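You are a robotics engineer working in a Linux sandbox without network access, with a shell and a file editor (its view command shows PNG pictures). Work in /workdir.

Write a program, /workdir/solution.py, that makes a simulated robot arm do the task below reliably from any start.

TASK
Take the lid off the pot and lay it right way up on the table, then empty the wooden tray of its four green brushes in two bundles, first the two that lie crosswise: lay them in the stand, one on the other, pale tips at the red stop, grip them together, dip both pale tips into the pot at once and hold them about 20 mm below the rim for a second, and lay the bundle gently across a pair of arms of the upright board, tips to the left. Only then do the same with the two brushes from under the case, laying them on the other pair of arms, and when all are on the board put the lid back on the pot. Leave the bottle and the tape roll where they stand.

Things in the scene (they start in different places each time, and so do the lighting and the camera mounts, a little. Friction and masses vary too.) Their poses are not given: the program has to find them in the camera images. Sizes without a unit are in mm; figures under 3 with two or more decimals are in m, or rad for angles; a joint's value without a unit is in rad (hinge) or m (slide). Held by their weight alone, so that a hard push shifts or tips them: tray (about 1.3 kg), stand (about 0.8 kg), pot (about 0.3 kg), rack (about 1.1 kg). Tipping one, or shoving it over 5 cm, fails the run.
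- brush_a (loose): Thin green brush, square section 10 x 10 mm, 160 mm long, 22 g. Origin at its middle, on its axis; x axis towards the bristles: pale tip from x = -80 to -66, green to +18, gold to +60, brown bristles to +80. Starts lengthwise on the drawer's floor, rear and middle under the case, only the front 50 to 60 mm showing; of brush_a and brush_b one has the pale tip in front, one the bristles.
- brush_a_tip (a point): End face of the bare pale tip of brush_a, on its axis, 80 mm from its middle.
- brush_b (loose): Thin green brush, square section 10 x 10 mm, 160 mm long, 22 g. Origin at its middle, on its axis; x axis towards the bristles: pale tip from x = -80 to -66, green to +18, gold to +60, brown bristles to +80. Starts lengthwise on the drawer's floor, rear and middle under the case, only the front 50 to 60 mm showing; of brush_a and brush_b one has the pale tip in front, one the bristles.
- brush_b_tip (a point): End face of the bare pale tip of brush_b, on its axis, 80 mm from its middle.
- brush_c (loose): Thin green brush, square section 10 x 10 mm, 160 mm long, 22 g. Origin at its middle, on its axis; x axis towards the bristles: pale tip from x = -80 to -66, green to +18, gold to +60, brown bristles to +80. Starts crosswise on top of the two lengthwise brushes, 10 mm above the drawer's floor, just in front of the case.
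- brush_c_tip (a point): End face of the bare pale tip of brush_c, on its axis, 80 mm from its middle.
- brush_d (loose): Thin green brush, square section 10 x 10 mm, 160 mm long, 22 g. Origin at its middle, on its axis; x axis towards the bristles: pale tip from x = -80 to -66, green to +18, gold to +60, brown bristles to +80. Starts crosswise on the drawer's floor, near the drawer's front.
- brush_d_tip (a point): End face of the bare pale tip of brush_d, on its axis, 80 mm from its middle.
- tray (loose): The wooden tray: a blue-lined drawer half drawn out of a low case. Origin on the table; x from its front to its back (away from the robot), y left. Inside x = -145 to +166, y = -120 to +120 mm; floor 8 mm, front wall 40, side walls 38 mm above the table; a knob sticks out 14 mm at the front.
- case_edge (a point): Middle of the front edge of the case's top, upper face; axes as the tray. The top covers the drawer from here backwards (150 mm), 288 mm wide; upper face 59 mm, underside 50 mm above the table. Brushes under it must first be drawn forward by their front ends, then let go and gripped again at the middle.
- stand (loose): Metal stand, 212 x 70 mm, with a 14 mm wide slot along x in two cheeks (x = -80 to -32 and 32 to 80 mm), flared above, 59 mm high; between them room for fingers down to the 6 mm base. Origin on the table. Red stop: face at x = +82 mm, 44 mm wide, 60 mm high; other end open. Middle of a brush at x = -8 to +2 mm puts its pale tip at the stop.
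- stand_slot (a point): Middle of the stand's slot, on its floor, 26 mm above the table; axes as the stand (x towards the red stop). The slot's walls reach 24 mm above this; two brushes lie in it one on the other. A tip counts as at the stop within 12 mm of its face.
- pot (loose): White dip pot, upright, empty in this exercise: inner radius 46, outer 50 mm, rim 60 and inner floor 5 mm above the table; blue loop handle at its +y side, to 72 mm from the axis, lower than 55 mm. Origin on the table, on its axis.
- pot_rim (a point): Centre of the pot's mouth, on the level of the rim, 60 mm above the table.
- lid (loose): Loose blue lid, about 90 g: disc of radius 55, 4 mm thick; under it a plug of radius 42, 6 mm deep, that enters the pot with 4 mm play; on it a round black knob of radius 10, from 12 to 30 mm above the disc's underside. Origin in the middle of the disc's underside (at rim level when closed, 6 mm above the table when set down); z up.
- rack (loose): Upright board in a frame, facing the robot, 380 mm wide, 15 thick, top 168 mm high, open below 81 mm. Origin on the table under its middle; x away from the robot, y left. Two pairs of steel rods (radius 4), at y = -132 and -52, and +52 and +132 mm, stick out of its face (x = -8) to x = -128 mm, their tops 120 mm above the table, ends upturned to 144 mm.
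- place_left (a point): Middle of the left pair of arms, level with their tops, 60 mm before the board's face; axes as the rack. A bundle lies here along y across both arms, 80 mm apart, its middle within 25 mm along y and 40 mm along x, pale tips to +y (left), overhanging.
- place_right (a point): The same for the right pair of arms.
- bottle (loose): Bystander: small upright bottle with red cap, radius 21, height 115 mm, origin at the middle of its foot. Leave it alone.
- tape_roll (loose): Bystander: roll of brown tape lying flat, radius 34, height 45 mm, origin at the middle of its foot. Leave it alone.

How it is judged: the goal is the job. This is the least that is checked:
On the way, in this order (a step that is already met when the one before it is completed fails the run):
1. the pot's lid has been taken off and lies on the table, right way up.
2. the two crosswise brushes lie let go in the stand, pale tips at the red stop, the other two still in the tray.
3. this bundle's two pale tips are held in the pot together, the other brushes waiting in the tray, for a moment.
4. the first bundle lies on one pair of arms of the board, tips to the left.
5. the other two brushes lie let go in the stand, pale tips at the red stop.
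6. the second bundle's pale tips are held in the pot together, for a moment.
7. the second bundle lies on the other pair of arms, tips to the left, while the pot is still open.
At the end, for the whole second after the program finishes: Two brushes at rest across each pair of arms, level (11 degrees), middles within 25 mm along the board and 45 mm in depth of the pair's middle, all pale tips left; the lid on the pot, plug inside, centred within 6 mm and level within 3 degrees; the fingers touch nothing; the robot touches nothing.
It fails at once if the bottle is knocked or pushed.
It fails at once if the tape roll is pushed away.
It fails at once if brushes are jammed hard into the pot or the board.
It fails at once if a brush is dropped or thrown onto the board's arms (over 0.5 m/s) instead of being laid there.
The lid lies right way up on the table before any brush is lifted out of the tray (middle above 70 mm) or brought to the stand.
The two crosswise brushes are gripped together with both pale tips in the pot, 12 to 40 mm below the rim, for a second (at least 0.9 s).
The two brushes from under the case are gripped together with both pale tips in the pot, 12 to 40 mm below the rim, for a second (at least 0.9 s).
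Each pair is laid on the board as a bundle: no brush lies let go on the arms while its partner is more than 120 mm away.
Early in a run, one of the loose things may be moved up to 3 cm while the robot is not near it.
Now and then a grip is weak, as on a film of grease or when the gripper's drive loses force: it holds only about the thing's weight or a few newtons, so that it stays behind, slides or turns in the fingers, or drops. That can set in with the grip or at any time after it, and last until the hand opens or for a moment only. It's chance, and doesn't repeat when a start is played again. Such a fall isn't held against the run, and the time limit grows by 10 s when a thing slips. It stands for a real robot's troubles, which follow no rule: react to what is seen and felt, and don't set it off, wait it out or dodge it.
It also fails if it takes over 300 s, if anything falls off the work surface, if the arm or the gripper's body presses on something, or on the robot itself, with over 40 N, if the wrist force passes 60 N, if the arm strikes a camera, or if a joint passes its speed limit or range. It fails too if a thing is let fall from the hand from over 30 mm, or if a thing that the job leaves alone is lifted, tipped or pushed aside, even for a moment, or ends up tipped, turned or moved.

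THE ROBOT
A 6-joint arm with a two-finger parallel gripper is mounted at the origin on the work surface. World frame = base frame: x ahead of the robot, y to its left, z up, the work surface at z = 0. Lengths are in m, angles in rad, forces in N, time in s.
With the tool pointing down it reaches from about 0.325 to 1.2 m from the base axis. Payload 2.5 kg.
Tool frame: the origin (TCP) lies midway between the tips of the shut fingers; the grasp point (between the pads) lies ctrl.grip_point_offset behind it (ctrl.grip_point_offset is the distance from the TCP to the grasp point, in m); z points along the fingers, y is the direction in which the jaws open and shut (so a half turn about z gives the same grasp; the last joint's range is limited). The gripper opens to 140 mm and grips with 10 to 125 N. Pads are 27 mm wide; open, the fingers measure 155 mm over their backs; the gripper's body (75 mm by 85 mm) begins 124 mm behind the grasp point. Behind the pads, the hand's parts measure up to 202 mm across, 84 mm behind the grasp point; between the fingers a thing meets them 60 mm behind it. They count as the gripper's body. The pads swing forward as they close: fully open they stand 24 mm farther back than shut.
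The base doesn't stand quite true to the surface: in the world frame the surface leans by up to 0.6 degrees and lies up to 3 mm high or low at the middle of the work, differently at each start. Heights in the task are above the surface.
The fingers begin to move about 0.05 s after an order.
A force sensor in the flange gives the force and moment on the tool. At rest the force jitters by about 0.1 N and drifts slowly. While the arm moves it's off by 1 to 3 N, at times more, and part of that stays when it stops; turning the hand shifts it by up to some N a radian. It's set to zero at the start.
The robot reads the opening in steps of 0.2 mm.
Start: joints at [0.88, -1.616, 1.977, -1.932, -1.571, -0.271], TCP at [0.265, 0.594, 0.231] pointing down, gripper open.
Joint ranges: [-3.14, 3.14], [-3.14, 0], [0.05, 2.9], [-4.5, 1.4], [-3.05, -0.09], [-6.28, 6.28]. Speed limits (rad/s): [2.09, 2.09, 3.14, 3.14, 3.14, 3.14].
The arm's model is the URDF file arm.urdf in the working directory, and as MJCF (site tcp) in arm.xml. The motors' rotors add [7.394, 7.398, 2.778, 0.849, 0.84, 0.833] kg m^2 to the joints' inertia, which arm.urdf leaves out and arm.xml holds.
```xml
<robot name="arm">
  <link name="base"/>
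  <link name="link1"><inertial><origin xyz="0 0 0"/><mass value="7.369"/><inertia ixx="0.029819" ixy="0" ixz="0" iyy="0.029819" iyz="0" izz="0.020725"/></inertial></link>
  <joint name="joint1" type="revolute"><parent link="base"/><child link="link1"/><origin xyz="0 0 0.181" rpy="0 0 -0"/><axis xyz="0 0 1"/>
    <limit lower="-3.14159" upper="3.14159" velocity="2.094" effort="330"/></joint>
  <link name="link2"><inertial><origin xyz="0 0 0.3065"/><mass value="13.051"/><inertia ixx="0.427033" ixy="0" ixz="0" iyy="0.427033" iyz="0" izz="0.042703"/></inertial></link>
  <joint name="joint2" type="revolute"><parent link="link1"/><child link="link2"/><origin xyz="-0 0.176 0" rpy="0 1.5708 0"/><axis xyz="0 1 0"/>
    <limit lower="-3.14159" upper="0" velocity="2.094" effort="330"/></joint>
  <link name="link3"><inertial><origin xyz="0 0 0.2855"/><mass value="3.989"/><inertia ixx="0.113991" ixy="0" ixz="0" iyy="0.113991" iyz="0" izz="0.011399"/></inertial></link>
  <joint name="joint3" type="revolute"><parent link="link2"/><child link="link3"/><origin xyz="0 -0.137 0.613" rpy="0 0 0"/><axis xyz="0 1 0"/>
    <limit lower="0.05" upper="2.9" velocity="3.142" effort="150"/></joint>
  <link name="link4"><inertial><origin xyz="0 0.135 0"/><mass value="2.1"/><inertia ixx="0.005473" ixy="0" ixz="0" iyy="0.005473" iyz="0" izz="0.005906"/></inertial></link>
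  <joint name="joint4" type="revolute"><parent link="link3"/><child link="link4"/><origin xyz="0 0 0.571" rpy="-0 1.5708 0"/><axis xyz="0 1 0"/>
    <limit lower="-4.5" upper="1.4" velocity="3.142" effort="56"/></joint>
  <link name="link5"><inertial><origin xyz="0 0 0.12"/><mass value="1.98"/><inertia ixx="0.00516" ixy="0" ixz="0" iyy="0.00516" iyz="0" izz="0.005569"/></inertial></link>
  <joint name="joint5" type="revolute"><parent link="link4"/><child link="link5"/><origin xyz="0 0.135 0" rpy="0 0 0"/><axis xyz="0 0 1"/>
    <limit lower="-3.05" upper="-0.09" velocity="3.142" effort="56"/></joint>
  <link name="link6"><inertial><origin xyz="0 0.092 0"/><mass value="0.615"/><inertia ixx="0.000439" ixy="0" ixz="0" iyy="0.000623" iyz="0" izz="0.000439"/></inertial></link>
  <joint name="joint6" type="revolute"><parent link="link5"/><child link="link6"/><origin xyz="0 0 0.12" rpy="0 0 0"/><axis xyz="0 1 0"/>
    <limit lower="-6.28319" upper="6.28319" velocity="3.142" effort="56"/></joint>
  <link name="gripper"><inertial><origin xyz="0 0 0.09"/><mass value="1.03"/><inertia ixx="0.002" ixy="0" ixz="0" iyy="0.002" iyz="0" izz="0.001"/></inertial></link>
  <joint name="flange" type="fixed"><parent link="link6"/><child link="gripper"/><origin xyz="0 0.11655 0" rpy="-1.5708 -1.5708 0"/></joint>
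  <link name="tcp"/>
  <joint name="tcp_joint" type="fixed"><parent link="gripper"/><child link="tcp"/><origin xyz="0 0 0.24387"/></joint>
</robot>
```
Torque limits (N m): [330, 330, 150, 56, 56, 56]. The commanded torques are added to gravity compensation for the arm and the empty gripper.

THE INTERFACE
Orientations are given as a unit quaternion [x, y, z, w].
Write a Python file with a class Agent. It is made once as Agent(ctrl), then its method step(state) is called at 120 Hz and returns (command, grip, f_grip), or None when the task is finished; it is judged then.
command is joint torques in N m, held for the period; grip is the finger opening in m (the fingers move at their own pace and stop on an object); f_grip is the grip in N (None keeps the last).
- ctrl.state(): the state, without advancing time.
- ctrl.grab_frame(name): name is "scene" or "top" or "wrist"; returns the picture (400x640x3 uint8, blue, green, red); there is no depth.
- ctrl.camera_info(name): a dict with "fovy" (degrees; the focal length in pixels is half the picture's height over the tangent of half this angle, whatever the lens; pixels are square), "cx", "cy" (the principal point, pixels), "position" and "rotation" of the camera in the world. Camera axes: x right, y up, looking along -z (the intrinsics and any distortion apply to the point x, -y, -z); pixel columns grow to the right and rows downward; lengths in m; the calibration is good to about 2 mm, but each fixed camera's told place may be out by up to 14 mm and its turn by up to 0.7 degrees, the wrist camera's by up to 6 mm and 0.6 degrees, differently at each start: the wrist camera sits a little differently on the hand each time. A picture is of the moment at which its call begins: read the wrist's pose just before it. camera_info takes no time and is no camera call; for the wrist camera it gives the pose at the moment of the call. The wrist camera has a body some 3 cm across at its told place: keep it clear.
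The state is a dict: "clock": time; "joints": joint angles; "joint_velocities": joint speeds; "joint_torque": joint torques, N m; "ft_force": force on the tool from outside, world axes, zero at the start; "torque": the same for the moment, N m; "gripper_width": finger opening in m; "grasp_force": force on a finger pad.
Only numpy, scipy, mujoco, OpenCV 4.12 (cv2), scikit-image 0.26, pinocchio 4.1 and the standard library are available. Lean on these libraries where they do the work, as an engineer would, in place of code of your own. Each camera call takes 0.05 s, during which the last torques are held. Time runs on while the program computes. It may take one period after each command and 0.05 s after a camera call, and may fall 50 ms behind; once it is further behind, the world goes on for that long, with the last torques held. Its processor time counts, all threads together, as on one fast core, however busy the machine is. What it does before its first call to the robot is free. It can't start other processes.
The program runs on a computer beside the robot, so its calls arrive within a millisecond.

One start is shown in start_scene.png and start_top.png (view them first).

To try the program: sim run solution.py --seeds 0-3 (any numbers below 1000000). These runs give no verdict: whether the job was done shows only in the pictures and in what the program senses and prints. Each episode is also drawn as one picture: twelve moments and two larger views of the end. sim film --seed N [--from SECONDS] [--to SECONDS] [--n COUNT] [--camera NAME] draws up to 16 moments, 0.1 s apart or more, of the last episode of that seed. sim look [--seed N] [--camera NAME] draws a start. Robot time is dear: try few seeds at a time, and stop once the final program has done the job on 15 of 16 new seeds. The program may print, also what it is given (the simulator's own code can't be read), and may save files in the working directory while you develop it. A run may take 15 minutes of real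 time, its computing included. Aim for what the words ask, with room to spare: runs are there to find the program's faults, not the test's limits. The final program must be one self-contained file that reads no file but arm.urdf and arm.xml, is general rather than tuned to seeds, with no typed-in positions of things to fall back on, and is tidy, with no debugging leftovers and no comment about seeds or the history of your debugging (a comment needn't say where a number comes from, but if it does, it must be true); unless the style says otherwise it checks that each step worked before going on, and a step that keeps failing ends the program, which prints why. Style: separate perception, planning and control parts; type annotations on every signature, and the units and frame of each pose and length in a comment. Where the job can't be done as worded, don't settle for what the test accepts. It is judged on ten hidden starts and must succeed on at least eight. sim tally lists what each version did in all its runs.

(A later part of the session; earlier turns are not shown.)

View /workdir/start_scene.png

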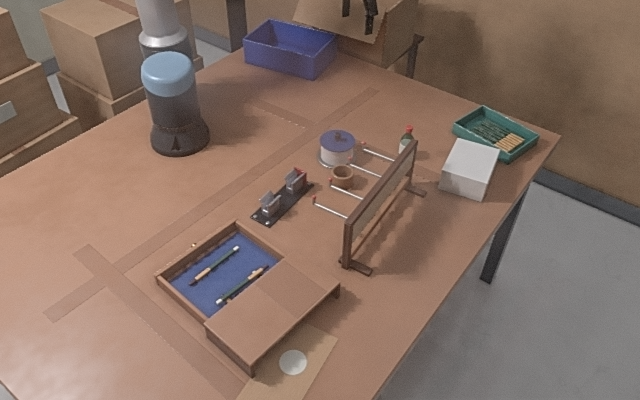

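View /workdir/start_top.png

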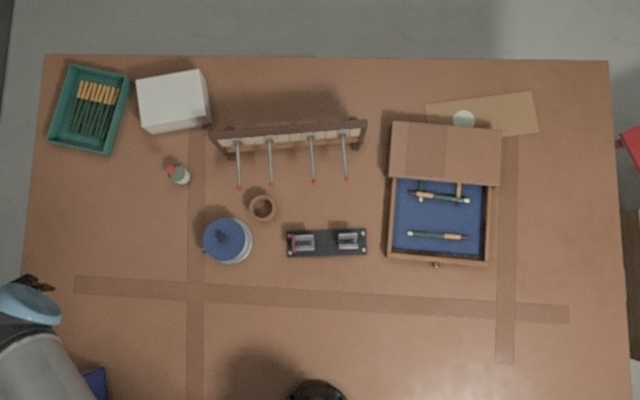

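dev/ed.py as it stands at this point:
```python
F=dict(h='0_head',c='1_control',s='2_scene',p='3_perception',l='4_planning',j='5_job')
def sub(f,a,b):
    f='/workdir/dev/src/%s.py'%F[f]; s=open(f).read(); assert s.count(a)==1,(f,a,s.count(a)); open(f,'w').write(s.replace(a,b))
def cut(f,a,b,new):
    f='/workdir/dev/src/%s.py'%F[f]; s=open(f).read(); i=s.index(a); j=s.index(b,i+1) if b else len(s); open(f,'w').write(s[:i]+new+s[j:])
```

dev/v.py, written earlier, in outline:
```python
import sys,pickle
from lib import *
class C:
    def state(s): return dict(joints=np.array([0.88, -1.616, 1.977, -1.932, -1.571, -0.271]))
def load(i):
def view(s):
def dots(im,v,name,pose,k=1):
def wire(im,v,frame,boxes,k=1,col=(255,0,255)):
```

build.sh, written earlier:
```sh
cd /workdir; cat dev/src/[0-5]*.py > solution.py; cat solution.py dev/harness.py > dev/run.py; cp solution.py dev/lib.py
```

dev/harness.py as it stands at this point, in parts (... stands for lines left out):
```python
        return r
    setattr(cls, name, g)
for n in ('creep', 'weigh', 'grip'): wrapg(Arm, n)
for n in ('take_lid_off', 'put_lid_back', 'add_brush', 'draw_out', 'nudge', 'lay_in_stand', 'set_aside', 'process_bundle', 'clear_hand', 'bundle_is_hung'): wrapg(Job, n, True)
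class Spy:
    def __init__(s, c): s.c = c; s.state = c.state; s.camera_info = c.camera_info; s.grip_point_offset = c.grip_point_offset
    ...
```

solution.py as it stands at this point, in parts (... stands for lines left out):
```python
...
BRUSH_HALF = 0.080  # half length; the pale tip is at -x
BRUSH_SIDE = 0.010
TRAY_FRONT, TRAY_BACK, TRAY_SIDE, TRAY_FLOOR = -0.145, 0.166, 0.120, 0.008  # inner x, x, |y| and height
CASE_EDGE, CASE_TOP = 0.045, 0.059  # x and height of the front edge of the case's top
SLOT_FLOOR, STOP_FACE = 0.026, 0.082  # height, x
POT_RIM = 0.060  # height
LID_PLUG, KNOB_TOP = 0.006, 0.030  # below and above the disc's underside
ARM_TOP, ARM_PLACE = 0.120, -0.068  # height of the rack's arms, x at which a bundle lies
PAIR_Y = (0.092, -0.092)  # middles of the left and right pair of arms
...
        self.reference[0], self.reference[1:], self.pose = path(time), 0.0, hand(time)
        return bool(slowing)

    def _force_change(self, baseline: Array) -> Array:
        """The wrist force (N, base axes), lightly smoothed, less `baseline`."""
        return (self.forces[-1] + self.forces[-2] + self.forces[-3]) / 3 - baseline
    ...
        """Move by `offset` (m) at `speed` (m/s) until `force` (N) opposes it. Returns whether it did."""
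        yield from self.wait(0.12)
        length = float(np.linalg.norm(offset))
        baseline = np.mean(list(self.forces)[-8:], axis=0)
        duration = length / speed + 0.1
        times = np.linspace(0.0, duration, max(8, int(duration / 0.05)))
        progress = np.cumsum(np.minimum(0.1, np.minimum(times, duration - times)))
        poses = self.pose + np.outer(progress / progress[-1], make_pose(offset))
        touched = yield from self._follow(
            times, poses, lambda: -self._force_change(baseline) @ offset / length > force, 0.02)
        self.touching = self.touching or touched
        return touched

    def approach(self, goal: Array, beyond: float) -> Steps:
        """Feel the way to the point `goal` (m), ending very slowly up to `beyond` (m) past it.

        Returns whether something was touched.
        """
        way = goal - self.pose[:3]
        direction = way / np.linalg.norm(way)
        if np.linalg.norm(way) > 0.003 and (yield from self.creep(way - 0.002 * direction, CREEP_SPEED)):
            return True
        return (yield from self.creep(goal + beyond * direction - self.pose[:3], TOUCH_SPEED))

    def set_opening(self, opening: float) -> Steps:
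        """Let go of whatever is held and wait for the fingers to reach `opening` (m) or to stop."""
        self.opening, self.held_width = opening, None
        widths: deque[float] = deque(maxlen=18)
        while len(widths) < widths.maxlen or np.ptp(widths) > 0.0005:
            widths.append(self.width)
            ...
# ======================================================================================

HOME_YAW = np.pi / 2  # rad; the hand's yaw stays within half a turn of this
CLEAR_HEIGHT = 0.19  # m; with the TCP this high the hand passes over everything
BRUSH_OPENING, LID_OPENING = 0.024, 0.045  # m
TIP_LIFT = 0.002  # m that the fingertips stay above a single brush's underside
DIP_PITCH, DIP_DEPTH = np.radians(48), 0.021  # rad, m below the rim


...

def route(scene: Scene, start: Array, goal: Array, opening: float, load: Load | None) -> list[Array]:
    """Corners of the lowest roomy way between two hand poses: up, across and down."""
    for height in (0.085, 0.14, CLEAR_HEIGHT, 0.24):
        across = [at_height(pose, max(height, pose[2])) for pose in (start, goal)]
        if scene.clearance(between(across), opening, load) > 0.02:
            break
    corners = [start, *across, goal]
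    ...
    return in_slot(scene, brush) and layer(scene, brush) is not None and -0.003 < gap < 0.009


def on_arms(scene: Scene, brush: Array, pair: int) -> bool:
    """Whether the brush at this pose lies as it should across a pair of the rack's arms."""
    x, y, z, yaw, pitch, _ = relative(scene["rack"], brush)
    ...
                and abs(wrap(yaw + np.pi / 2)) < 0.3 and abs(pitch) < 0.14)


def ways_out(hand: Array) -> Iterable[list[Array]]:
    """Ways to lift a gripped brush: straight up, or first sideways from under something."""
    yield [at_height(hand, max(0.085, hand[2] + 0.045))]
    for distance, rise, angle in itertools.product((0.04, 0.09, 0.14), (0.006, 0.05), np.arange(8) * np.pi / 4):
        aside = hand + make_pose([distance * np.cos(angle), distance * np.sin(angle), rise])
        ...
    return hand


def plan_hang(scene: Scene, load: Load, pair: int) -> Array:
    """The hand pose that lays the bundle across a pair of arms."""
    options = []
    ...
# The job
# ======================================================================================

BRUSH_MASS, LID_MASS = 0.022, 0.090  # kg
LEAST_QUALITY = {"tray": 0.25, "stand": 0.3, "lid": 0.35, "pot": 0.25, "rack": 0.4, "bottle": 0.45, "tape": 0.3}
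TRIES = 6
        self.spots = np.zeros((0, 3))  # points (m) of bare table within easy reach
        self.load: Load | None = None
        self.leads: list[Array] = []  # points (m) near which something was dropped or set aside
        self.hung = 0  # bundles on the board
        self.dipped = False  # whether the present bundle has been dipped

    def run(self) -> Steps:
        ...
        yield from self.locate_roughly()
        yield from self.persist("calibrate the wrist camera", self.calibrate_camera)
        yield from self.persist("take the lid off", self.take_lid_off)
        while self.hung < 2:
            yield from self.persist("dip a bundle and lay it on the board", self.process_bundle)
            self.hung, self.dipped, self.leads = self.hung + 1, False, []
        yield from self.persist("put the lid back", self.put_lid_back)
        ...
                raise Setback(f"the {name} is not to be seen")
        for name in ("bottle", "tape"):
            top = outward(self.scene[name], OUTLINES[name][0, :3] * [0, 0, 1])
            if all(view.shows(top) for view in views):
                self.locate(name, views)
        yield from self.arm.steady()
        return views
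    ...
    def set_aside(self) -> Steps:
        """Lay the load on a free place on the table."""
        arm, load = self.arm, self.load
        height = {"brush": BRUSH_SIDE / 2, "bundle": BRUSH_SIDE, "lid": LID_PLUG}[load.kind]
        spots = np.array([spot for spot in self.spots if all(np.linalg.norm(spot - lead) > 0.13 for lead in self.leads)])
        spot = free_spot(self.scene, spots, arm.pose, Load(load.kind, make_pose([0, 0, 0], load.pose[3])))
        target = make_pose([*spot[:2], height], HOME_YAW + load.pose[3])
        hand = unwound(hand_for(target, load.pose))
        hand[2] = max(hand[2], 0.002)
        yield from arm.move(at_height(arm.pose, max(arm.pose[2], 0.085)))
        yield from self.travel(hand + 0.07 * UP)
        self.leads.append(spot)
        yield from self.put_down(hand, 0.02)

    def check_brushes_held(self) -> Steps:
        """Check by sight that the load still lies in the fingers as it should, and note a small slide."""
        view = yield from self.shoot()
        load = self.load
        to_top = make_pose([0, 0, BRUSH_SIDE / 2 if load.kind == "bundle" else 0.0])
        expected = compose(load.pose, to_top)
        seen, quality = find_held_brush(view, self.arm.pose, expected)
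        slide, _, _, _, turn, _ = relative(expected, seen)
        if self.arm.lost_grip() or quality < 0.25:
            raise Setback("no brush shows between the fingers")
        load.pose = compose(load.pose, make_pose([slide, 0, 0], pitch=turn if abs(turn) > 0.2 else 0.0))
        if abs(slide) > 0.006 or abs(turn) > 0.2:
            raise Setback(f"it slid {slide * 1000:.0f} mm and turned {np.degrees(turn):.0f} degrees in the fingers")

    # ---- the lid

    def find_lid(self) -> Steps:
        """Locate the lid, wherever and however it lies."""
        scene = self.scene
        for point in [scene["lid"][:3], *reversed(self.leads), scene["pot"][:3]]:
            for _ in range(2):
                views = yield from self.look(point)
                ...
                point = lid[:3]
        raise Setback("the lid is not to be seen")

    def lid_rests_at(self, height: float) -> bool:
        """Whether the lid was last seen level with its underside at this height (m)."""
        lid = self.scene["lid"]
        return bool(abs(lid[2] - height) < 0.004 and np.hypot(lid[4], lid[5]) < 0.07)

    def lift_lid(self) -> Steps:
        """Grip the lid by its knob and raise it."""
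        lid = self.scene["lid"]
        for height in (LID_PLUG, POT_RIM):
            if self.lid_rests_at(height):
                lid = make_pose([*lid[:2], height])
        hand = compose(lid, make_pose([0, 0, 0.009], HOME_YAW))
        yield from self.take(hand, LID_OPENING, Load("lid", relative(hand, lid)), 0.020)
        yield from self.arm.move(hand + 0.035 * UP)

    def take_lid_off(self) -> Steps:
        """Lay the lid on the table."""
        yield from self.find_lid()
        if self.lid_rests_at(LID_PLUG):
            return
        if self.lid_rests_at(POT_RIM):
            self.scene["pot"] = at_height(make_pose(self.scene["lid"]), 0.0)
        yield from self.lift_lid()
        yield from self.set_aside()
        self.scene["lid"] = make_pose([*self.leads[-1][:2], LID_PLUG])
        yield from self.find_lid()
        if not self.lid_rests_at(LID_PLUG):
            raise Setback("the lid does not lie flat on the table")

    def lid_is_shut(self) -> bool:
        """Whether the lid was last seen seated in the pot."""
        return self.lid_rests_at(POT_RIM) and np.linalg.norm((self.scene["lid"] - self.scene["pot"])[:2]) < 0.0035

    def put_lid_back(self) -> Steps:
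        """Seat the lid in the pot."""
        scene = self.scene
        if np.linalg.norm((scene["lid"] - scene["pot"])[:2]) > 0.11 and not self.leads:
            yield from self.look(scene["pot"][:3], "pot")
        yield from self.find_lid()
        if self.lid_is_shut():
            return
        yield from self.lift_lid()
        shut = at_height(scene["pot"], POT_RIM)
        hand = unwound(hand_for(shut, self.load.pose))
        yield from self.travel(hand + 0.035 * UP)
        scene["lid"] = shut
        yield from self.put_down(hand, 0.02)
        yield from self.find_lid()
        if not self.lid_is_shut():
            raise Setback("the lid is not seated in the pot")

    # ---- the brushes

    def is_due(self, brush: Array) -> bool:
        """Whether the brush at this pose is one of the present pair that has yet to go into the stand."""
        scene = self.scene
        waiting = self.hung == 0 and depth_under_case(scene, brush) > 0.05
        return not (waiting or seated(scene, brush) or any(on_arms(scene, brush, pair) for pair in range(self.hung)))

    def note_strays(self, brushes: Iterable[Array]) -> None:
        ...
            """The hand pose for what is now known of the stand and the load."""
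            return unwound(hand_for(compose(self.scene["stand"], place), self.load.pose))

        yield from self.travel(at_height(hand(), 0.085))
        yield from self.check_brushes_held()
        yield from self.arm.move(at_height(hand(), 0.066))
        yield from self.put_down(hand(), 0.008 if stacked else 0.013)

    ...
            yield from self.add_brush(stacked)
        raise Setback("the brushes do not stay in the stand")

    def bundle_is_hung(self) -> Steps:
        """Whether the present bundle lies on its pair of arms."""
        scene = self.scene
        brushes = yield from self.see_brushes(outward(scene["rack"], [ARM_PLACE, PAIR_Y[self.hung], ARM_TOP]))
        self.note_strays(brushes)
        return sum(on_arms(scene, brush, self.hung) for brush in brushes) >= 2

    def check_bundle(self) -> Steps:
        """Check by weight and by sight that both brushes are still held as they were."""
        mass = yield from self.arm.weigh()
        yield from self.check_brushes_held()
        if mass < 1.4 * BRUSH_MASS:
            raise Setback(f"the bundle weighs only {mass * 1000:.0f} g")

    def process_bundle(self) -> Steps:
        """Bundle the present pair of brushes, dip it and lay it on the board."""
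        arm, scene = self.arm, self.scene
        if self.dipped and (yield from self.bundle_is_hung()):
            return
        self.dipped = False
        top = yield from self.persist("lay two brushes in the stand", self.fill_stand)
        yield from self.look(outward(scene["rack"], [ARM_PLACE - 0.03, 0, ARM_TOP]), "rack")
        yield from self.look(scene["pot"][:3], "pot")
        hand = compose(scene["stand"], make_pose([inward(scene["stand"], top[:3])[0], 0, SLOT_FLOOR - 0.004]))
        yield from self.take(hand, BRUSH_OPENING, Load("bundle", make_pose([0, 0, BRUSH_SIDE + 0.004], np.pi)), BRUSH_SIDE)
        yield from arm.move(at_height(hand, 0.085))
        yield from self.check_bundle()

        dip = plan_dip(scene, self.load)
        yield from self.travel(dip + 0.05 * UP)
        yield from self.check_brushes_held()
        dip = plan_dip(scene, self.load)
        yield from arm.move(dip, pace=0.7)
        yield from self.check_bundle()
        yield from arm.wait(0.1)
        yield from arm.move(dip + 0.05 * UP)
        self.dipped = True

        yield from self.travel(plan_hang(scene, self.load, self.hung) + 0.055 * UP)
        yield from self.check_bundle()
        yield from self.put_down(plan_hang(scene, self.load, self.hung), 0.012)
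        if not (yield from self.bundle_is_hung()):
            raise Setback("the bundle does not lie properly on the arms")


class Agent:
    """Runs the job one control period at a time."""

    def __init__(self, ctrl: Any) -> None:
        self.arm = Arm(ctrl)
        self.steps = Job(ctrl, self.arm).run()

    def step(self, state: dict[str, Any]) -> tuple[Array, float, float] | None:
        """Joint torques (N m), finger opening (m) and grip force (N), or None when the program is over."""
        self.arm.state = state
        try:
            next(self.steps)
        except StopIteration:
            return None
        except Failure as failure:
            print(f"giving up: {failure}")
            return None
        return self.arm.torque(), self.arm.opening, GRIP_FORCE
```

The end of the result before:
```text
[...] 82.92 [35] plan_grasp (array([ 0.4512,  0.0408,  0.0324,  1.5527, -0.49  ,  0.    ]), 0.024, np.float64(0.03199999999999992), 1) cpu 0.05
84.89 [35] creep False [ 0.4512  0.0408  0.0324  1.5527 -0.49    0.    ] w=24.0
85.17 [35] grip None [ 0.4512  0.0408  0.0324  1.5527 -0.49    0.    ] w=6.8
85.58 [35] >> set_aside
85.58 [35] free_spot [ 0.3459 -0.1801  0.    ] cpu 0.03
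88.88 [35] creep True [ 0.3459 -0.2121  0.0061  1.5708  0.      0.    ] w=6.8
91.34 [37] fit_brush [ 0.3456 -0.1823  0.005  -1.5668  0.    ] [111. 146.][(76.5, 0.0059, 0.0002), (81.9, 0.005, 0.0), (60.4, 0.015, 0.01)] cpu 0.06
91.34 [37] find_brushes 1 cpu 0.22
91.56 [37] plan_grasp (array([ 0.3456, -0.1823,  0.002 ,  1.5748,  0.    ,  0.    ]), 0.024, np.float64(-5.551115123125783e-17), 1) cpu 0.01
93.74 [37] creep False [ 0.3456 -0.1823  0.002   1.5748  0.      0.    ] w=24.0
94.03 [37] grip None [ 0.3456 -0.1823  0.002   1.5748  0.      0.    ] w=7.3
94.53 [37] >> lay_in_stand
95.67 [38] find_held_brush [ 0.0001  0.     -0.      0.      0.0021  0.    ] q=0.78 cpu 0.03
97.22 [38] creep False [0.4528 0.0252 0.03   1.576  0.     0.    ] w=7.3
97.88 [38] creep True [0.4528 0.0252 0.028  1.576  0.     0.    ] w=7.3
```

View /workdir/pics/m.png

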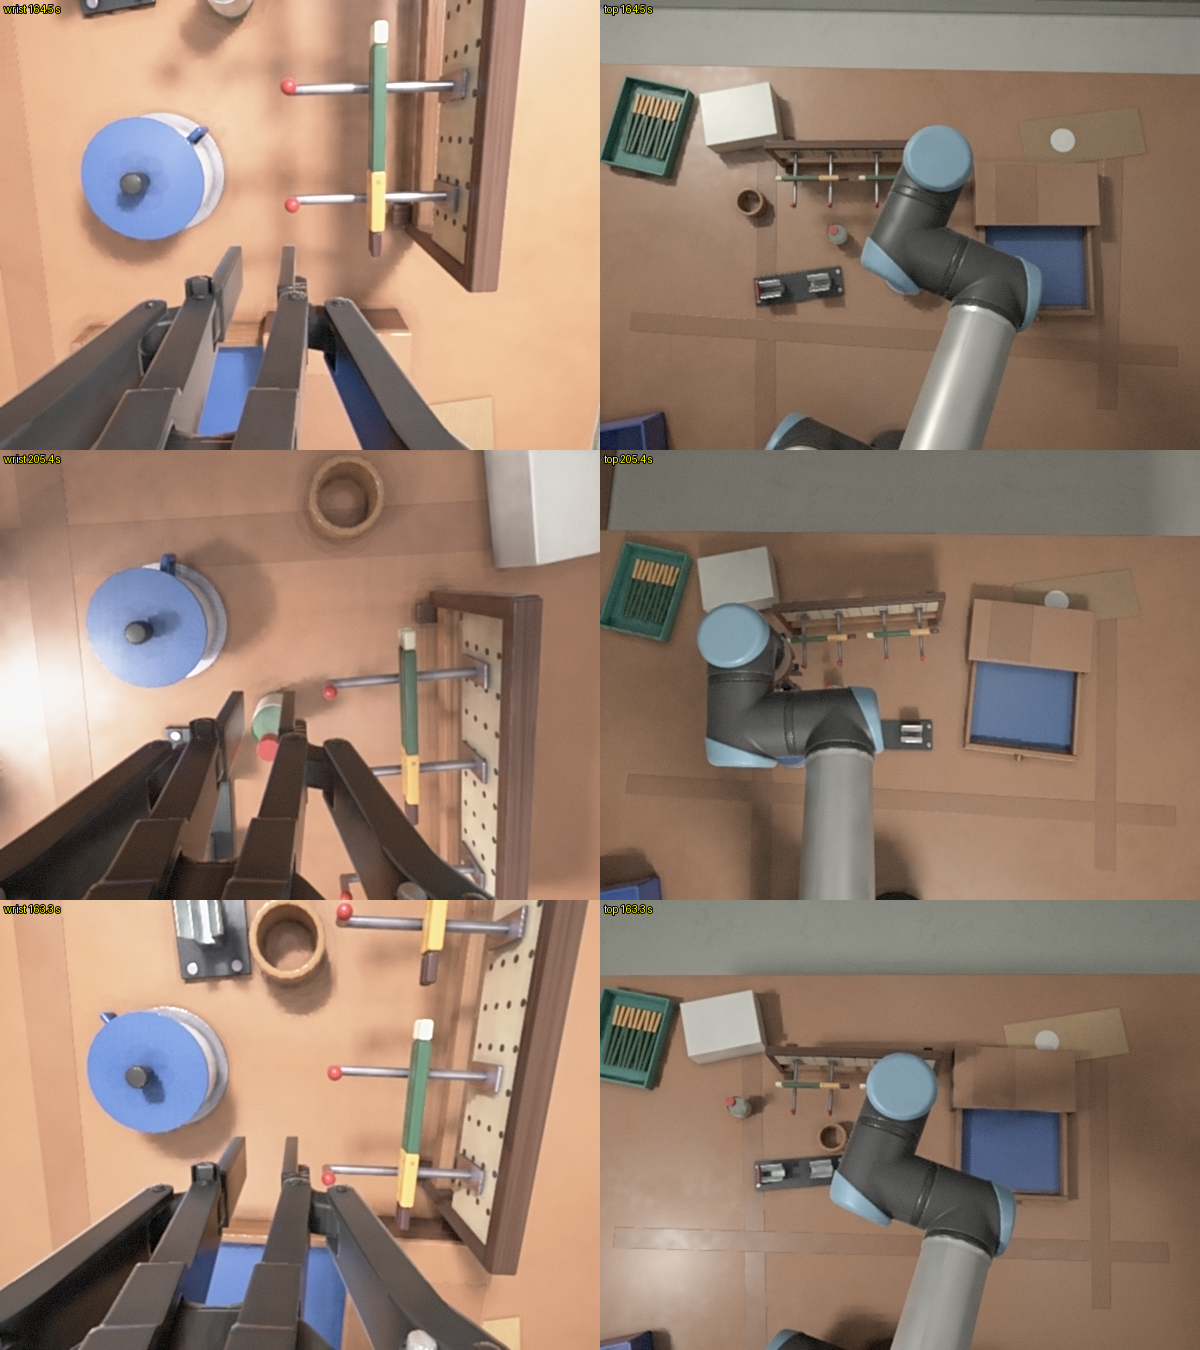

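```bash
cd /workdir; python3 - <<'EOF'
import sys; sys.path.insert(0,'dev')
from ed import *
cut('c','    def _force_change','    def creep','''    def _force(self, samples: int) -> Array:
        """The wrist force (N, base axes) as the median of the last few samples, which drops spikes."""
        return np.median([self.forces[-1 - i] for i in range(samples)], axis=0)

    def move(self, *corners: Array, pace: float = 1.0) -> Steps:
        """Move through hand poses; a lost grip or a bump ends the move with a Setback."""
        earlier: deque[Array] = deque(maxlen=30)
        watch_from = self.state["clock"] + 0.2 * self.touching  # leaving a contact is no bump

        def trouble() -> bool:
            """Whether the move has to be given up."""
            if self.state["clock"] >= watch_from:
                earlier.append(self._force(5))
            return self.lost_grip() or bool(earlier and np.linalg.norm(earlier[-1] - earlier[0]) > BUMP_FORCE)

        self.touching = False
        if (yield from self._follow(*blend([self.pose, *corners], pace), trouble, 0.2 if pace >= 1 else 0.05)):
            raise Setback("it slipped out of the fingers" if self.lost_grip() else "the hand bumped into something")

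''')
sub('c','''        baseline = np.mean(list(self.forces)[-8:], axis=0)
''','''        baseline = self._force(8)
''')
sub('c','''        touched = yield from self._follow(
            times, poses, lambda: -self._force_change(baseline) @ offset / length > force, 0.02)
        self.touching = self.touching or touched
        return touched
''','''        stopped = yield from self._follow(
            times, poses, lambda: self.lost_grip() or (baseline - self._force(3)) @ offset / length > force, 0.02)
        if self.lost_grip():
            raise Setback("it slipped out of the fingers")
        self.touching = self.touching or stopped
        return stopped
''')
cut('c','        way = goal - self.pose[:3]','    def set_opening','''        way = goal - self.pose[:3]
        direction = way / np.linalg.norm(way)
        while (goal - self.pose[:3]) @ direction > 0.003:
            if (yield from self.creep(goal - 0.002 * direction - self.pose[:3], CREEP_SPEED)):
                yield from self.move(self.pose - make_pose(0.0015 * direction))
                if (yield from self.creep(0.003 * direction, TOUCH_SPEED)):  # a real contact repeats
                    return True
        return (yield from self.creep(goal + beyond * direction - self.pose[:3], TOUCH_SPEED))

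''')
sub('l','''    for height in (0.085, 0.14, CLEAR_HEIGHT, 0.24):''','''    for height in np.arange(CARRY_HEIGHT, 0.25, 0.015):''')
sub('l','opening, load) > 0.02:','opening, load) >= scene.FAR:')
sub('l','max(0.085, hand[2] + 0.045)','max(CARRY_HEIGHT, hand[2] + 0.045)')
sub('l','CLEAR_HEIGHT = 0.19','CARRY_HEIGHT = 0.095  # m; with the TCP this high a brush passes over tray, stand and pot\nCLEAR_HEIGHT = 0.19')
cut('l','def on_arms','def ways_out','''def on_arms(scene: Scene, brush: Array, pair_y: float) -> bool:
    """Whether the brush at this pose lies as it should across the pair of arms at `pair_y` (m, rack frame)."""
    x, y, z, yaw, pitch, _ = relative(scene["rack"], brush)
    return bool(abs(x - ARM_PLACE) < 0.04 and abs(y - pair_y) < 0.022 and 0 < z - ARM_TOP < 0.022
                and abs(wrap(yaw + np.pi / 2)) < 0.3 and abs(pitch) < 0.14)


''')
cut('l','def plan_hang',None,'''def plan_hang(scene: Scene, load: Load, pair_y: float, shifts: Iterable[float] = (0.0, 0.012, -0.012)) -> Array:
    """The hand pose that lays the load across the arms at `pair_y`, at the roomiest of `shifts` (m, rack frame)."""
    options = []
    for shift in shifts:
        place = make_pose([ARM_PLACE + shift, pair_y, ARM_TOP + HALF_HEIGHT[load.kind]], -np.pi / 2)
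        hand = unwound(hand_for(compose(scene["rack"], place), load.pose))
        options.append((min(scene.clearance([hand], BRUSH_OPENING), 0.01) - 0.01 * abs(shift), hand))
    return max(options, key=lambda option: option[0])[1]


''')
sub('l','DIP_PITCH, DIP','''HALF_HEIGHT = {"brush": BRUSH_SIDE / 2, "bundle": BRUSH_SIDE, "lid": LID_PLUG}  # m from a load's origin to its foot
DIP_PITCH, DIP''')
sub('j','''        height = {"brush": BRUSH_SIDE / 2, "bundle": BRUSH_SIDE, "lid": LID_PLUG}[load.kind]
''','')
sub('j','[*spot[:2], height], HOME_YAW + load','[*spot[:2], HALF_HEIGHT[load.kind]], HOME_YAW + load')
sub('j','max(arm.pose[2], 0.085)','max(arm.pose[2], CARRY_HEIGHT)')
sub('j','''            if all(view.shows(top) for view in views):
                self.locate(name, views)''','''            if showing := [view for view in views if view.shows(top)]:
                self.locate(name, showing)''')
sub('j','''        self.hung = 0  # bundles on the board
''','''        self.pairs: list[float] = []  # y (m, rack frame) of the pairs of arms, in the order of use
        self.hung = 0  # bundles on the board
''')
sub('j','''        while self.hung < 2:
''','''        pot_y = inward(self.scene["rack"], self.scene["pot"][:3])[1]
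        self.pairs = sorted(PAIR_Y, key=lambda y: -abs(y - pot_y))  # so no bundle is carried over the other
        while self.hung < 2:
''')
cut('j','    def check_brushes_held','    # ---- the lid','''    def check_brushes_held(self) -> Steps:
        """Check by sight that the load still lies in the fingers as it should. Returns the view."""
        view = yield from self.shoot()
        load = self.load
        expected = compose(load.pose, make_pose([0, 0, HALF_HEIGHT[load.kind] - BRUSH_SIDE / 2]))
        seen, quality = find_held_brush(view, self.arm.pose, expected)
        slide, _, _, _, turn, _ = relative(expected, seen)
        if self.arm.lost_grip() or quality < 0.25:
            raise Setback("no brush shows between the fingers")
        turned = abs(turn) > 0.25
        load.pose = compose(load.pose, make_pose([slide, 0, 0], pitch=turn * turned))
        if abs(slide) > 0.008 or turned:
            raise Setback(f"it slid {slide * 1000:.0f} mm and turned {np.degrees(turn):.0f} degrees in the fingers")
        view.cover(compose(self.arm.pose, load.pose), SOLIDS[load.kind], opaque=True)
        return view

''')
cut('j','    def lid_rests_at','    # ---- the brushes','''    def lid_rests_at(self, height: float) -> bool:
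        """Whether the lid was last seen level with its underside at this height (m)."""
        lid = self.scene["lid"]
        return bool(abs(lid[2] - height) < 0.004 and np.hypot(lid[4], lid[5]) < 0.06)

    def lid_is_down(self) -> bool:
        """Whether the lid was last seen flat on the table and clear of everything else."""
        raised = make_pose([*self.scene["lid"][:2], LID_PLUG + 0.003])
        return self.lid_rests_at(LID_PLUG) and self.scene.clearance([raised], None, Load("lid", np.zeros(6))) > 0.002

    def lid_is_shut(self) -> bool:
        """Whether the lid was last seen seated in the pot."""
        return self.lid_rests_at(POT_RIM) and np.linalg.norm((self.scene["lid"] - self.scene["pot"])[:2]) < 0.0035

    def lift_lid(self) -> Steps:
        """Grip the lid by its knob and raise it."""
        lid = self.scene["lid"]
        for height in (LID_PLUG, POT_RIM):
            if self.lid_rests_at(height):
                lid = make_pose([*lid[:2], height])
        hand = compose(lid, make_pose([0, 0, 0.009], HOME_YAW))
        yield from self.take(hand, LID_OPENING, Load("lid", relative(hand, lid)), KNOB_WIDTH)
        yield from self.arm.move(hand + 0.035 * UP)

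    def lay_lid_down(self) -> Steps:
        """See to it that the lid, just located, lies on the table."""
        if not self.lid_is_down():
            yield from self.lift_lid()
            yield from self.set_aside()
            yield from self.find_lid()
            if not self.lid_is_down():
                raise Setback("the lid does not lie flat on the table")

    def take_lid_off(self) -> Steps:
        """Move the lid from the pot to the table."""
        yield from self.find_lid()
        if self.lid_rests_at(POT_RIM) and np.linalg.norm((self.scene["lid"] - self.scene["pot"])[:2]) < 0.045:
            self.scene["pot"] = make_pose([*self.scene["lid"][:2], 0.0])
        yield from self.lay_lid_down()

    def put_lid_back(self) -> Steps:
        """Seat the lid in the pot."""
        scene = self.scene
        yield from self.find_lid()
        if self.lid_is_shut():
            return
        yield from self.lay_lid_down()
        yield from self.look(scene["pot"][:3], "pot")
        yield from self.lift_lid()
        hand = unwound(hand_for(at_height(scene["pot"], POT_RIM), self.load.pose))
        yield from self.travel(hand + 0.035 * UP)
        yield from self.put_down(hand, 0.02)
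        self.leads.append(scene["pot"][:3])
        yield from self.find_lid()
        if not self.lid_is_shut():
            raise Setback("the lid is not seated in the pot")

''')
sub('j','[scene["lid"][:3], *reversed(self.leads), scene["pot"][:3]]','[*reversed(self.leads), scene["lid"][:3], *search_places(scene)[:6]]')
sub('h','LID_PLUG, KNOB_TOP = 0.006, 0.030  # below and above the disc\'s underside','LID_PLUG, KNOB_WIDTH = 0.006, 0.020  # depth below the disc\'s underside, diameter')
sub('h','CASE_EDGE, CASE_TOP = 0.045, 0.059  # x and height of the front edge of the case\'s top','CASE_EDGE = 0.045  # x of the front edge of the case\'s top, in the tray\'s frame')
sub('j','BRUSH_MASS, LID_MASS = 0.022, 0.090  # kg','BRUSH_MASS = 0.022  # kg')
sub('j','''        return not (waiting or seated(scene, brush) or any(on_arms(scene, brush, pair) for pair in range(self.hung)))''','''        x, y, z = inward(scene["rack"], brush[:3])
        finished = z > 0.1 and any(abs(y - pair_y) < 0.07 for pair_y in self.pairs[:self.hung])
        foreign = x > 0.06 and y > 0  # behind the board, where the spare brushes are kept
        return not (waiting or finished or foreign or seated(scene, brush))''')
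sub('j','''        yield from self.travel(at_height(hand(), 0.085))
        yield from self.check_brushes_held()
        yield from self.arm.move(at_height(hand(), 0.066))''','''        yield from self.travel(at_height(hand(), CARRY_HEIGHT))
        view, before = (yield from self.check_brushes_held()), self.scene["stand"]
        if self.locate("stand", [view]) and np.linalg.norm((self.scene["stand"] - before)[:2]) < 0.003:
            self.scene["stand"] = before  # it has not been moved, and the two views placed it better
        yield from self.arm.move(at_height(hand(), 0.07))''')
cut('j','    def bundle_is_hung','class Agent','''    def bundle_is_hung(self) -> Steps:
        """Whether the present bundle lies on its pair of arms."""
        scene, pair_y = self.scene, self.pairs[self.hung]
        brushes = yield from self.see_brushes(outward(scene["rack"], [ARM_PLACE, pair_y, ARM_TOP]))
        self.note_strays(brushes)
        return sum(on_arms(scene, brush, pair_y) for brush in brushes) >= 2

    def both_held(self) -> Steps:
        """Whether the load weighs as much as two brushes."""
        mass = yield from self.arm.weigh()
        if self.arm.lost_grip():
            raise Setback("it slipped out of the fingers")
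        return mass > 1.45 * BRUSH_MASS

    def check_bundle(self) -> Steps:
        """Check by weight and by sight that both brushes are still held as they were."""
        if not (yield from self.both_held()):
            self.leads.append(self.arm.pose[:3] * [1, 1, 0])
            raise Setback("one brush of the bundle has slipped out")
        yield from self.check_brushes_held()

    def dip_bundle(self) -> Steps:
        """Hold the bundle's tips in the pot; the check down there takes 1.25 s."""
        arm = self.arm
        yield from self.travel(plan_dip(self.scene, self.load) + 0.05 * UP)
        yield from self.check_bundle()
        dip = plan_dip(self.scene, self.load)
        yield from arm.move(dip, pace=0.7)
        yield from self.check_bundle()
        self.dipped = True
        yield from arm.move(dip + 0.05 * UP)

    def place_beside_partner(self) -> Steps:
        """With one brush left in the hand above the arms: the hand pose to lay it by the one that fell on them."""
        arm, scene, pair_y = self.arm, self.scene, self.pairs[self.hung]
        self.load = Load("brush", compose(self.load.pose, make_pose([0, 0, BRUSH_SIDE / 2])))
        self.leads += [scene["pot"][:3], arm.pose[:3] * [1, 1, 0]]
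        for shift in (-0.025, 0.02):
            yield from arm.move(plan_hang(scene, self.load, pair_y, [shift]) + 0.04 * UP)
            view = yield from self.shoot()
            view.cover(compose(arm.pose, self.load.pose), SOLIDS["bundle"], opaque=True)
            for partner in find_brushes([view], scene, arm.pose[:3], 0.12):
                if on_arms(scene, partner, pair_y):
                    x = inward(scene["rack"], partner[:3])[0] - ARM_PLACE
                    return plan_hang(scene, self.load, pair_y, [x - 0.028 if x > -0.004 else x + 0.028])
        raise Setback("one brush of the bundle has slipped out")

    def hang_bundle(self) -> Steps:
        """Lay the bundle across its pair of arms."""
        arm, pair_y = self.arm, self.pairs[self.hung]
        yield from self.travel(plan_hang(self.scene, self.load, pair_y) + 0.055 * UP)
        yield from self.check_brushes_held()
        hand = plan_hang(self.scene, self.load, pair_y)
        yield from arm.move(hand + 0.018 * UP)
        if not (yield from self.both_held()):
            hand = yield from self.place_beside_partner()
            yield from arm.move(hand + 0.04 * UP)
        yield from self.put_down(hand, 0.018)
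        if not (yield from self.bundle_is_hung()):
            raise Setback("the bundle does not lie properly on the arms")

    def process_bundle(self) -> Steps:
        """Bundle the present pair of brushes, dip it and lay it on the board."""
        scene = self.scene
        if self.dipped and (yield from self.bundle_is_hung()):
            return
        self.dipped = False
        top = yield from self.persist("lay two brushes in the stand", self.fill_stand)
        yield from self.look(outward(scene["rack"], [ARM_PLACE - 0.03, 0, ARM_TOP]), "rack")
        yield from self.look(scene["pot"][:3], "pot")
        overhang = 0.004  # m that the fingertips reach below the bundle
        hand = compose(scene["stand"], make_pose([inward(scene["stand"], top[:3])[0], 0, SLOT_FLOOR - overhang]))
        load = Load("bundle", make_pose([0, 0, BRUSH_SIDE + overhang], np.pi))
        yield from self.take(unwound(hand), BRUSH_OPENING, load, BRUSH_SIDE)
        yield from self.arm.move(at_height(self.arm.pose, CARRY_HEIGHT))
        yield from self.check_bundle()
        yield from self.dip_bundle()
        yield from self.hang_bundle()


''')
s=open('dev/harness.py').read()
s=s.replace("'clear_hand', 'bundle_is_hung')","'clear_hand', 'bundle_is_hung', 'dip_bundle', 'hang_bundle', 'place_beside_partner')")
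open('dev/harness.py','w').write(s)
EOF
sh dev/build.sh; python3 - <<'EOF'
import sys; sys.path.insert(0,'dev')
from v import *
for i in ('49834','08469','61772','37036'):
  R=load(i); o=[]
  for t,k,e in R['ev']:
    if e.startswith('find_held') and R['shots'][k-1]['w']<.0078:
        s=R['shots'][k-1]; v=view(s); v.cover(compose(v.hand,make_pose([0,0,.003],np.pi)),SOLIDS['brush'],True)
        p,q=fit_outline('stand',[v],s['poses']['stand']+[.02,-.02,0,.05,0,0],np.array([.045,.045,0,.15,0,0])); o.append((((p-s['poses']['stand'])*1e3)[[0,1,3]].round(1),round(q,2)))
  print(o)
EOF
cat > dev/inject.py <<'EOF'

MAX_SETBACKS = 7
SCEN = {}
def INJECT(s, st, r):
    a, j = s.arm, CUR['job']; t = st['clock']
    if 'plan' not in CUR: CUR['plan'] = list(SCEN[s.id]); CUR['until'] = -1
    P = CUR['plan']; key = (j.load.kind if j.load else None, CUR.get('phase'))
    if key != CUR.get('key'): CUR['key'] = key; CUR['t0'] = t
    if P and a.held_width and key == P[0][:2] and t - CUR['t0'] > P[0][2]:
        note('### inject', P[0], a.hand_pose(st['joints'])); CUR['until'] = t + P[0][3]; P.pop(0)
    if not P and j.hung >= 1 and not SCEN.get('full'): CUR['stop'] = True
    return (r[0], (a.held_width or 0.01) + 0.006, r[2]) if t < CUR['until'] else r
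EOF
cat > dev/scen.py <<'EOF'
SCEN.update({
 '07683': [('lid','set_aside',0.9,.15),('brush','lay_in_stand',1.0,.15),('bundle','dip_bundle',3.6,.2)],
 '37036': [('lid','take_lid_off',0.25,.15),('brush','lay_in_stand',1.9,.15),('bundle','dip_bundle',0.6,.2)],
 '61772': [('brush','lay_in_stand',0.5,.15),('bundle','hang_bundle',0.9,.2)],
 '08469': [('brush','lay_in_stand',0.9,.15),('bundle','hang_bundle',2.9,.06)]})
EOF
cat dev/run.py dev/inject.py dev/scen.py > dev/runi.py; python3 -m py_compile dev/runi.py
```

```text
[(array([ 0.1, -0. , -0.7]), 0.8), (array([ 0.1, -0.3, -0. ]), 0.8), (array([ 0.1, -0.5, -1.8]), 0.8), (array([-0. , -0.6, -0. ]), 0.8), (array([ 0.8, -0.9,  5.9]), 0.81)]
[(array([ 0. , -0.7,  1.4]), 0.9), (array([-0.2, -0.9, -2.7]), 0.9), (array([ 0.4, -0.7,  3.8]), 0.9), (array([-0.1, -0.7, -3.7]), 0.9)]
[(array([ 0.4, -1.4,  2.2]), 0.88), (array([ 0.7, -1.8,  0.7]), 0.88), (array([-0.1, -0. ,  3.2]), 0.88), (array([0.1, 0.3, 5.9]), 0.88), (array([-0.5, -0.7, -5.8]), 0.88)]
[(array([-0.4,  0.2, -1.4]), 0.91), (array([-0.1,  0.4, -1.9]), 0.92), (array([-0.3,  0. , -4. ]), 0.92), (array([-0.3,  0.4, -2.3]), 0.92)]
```

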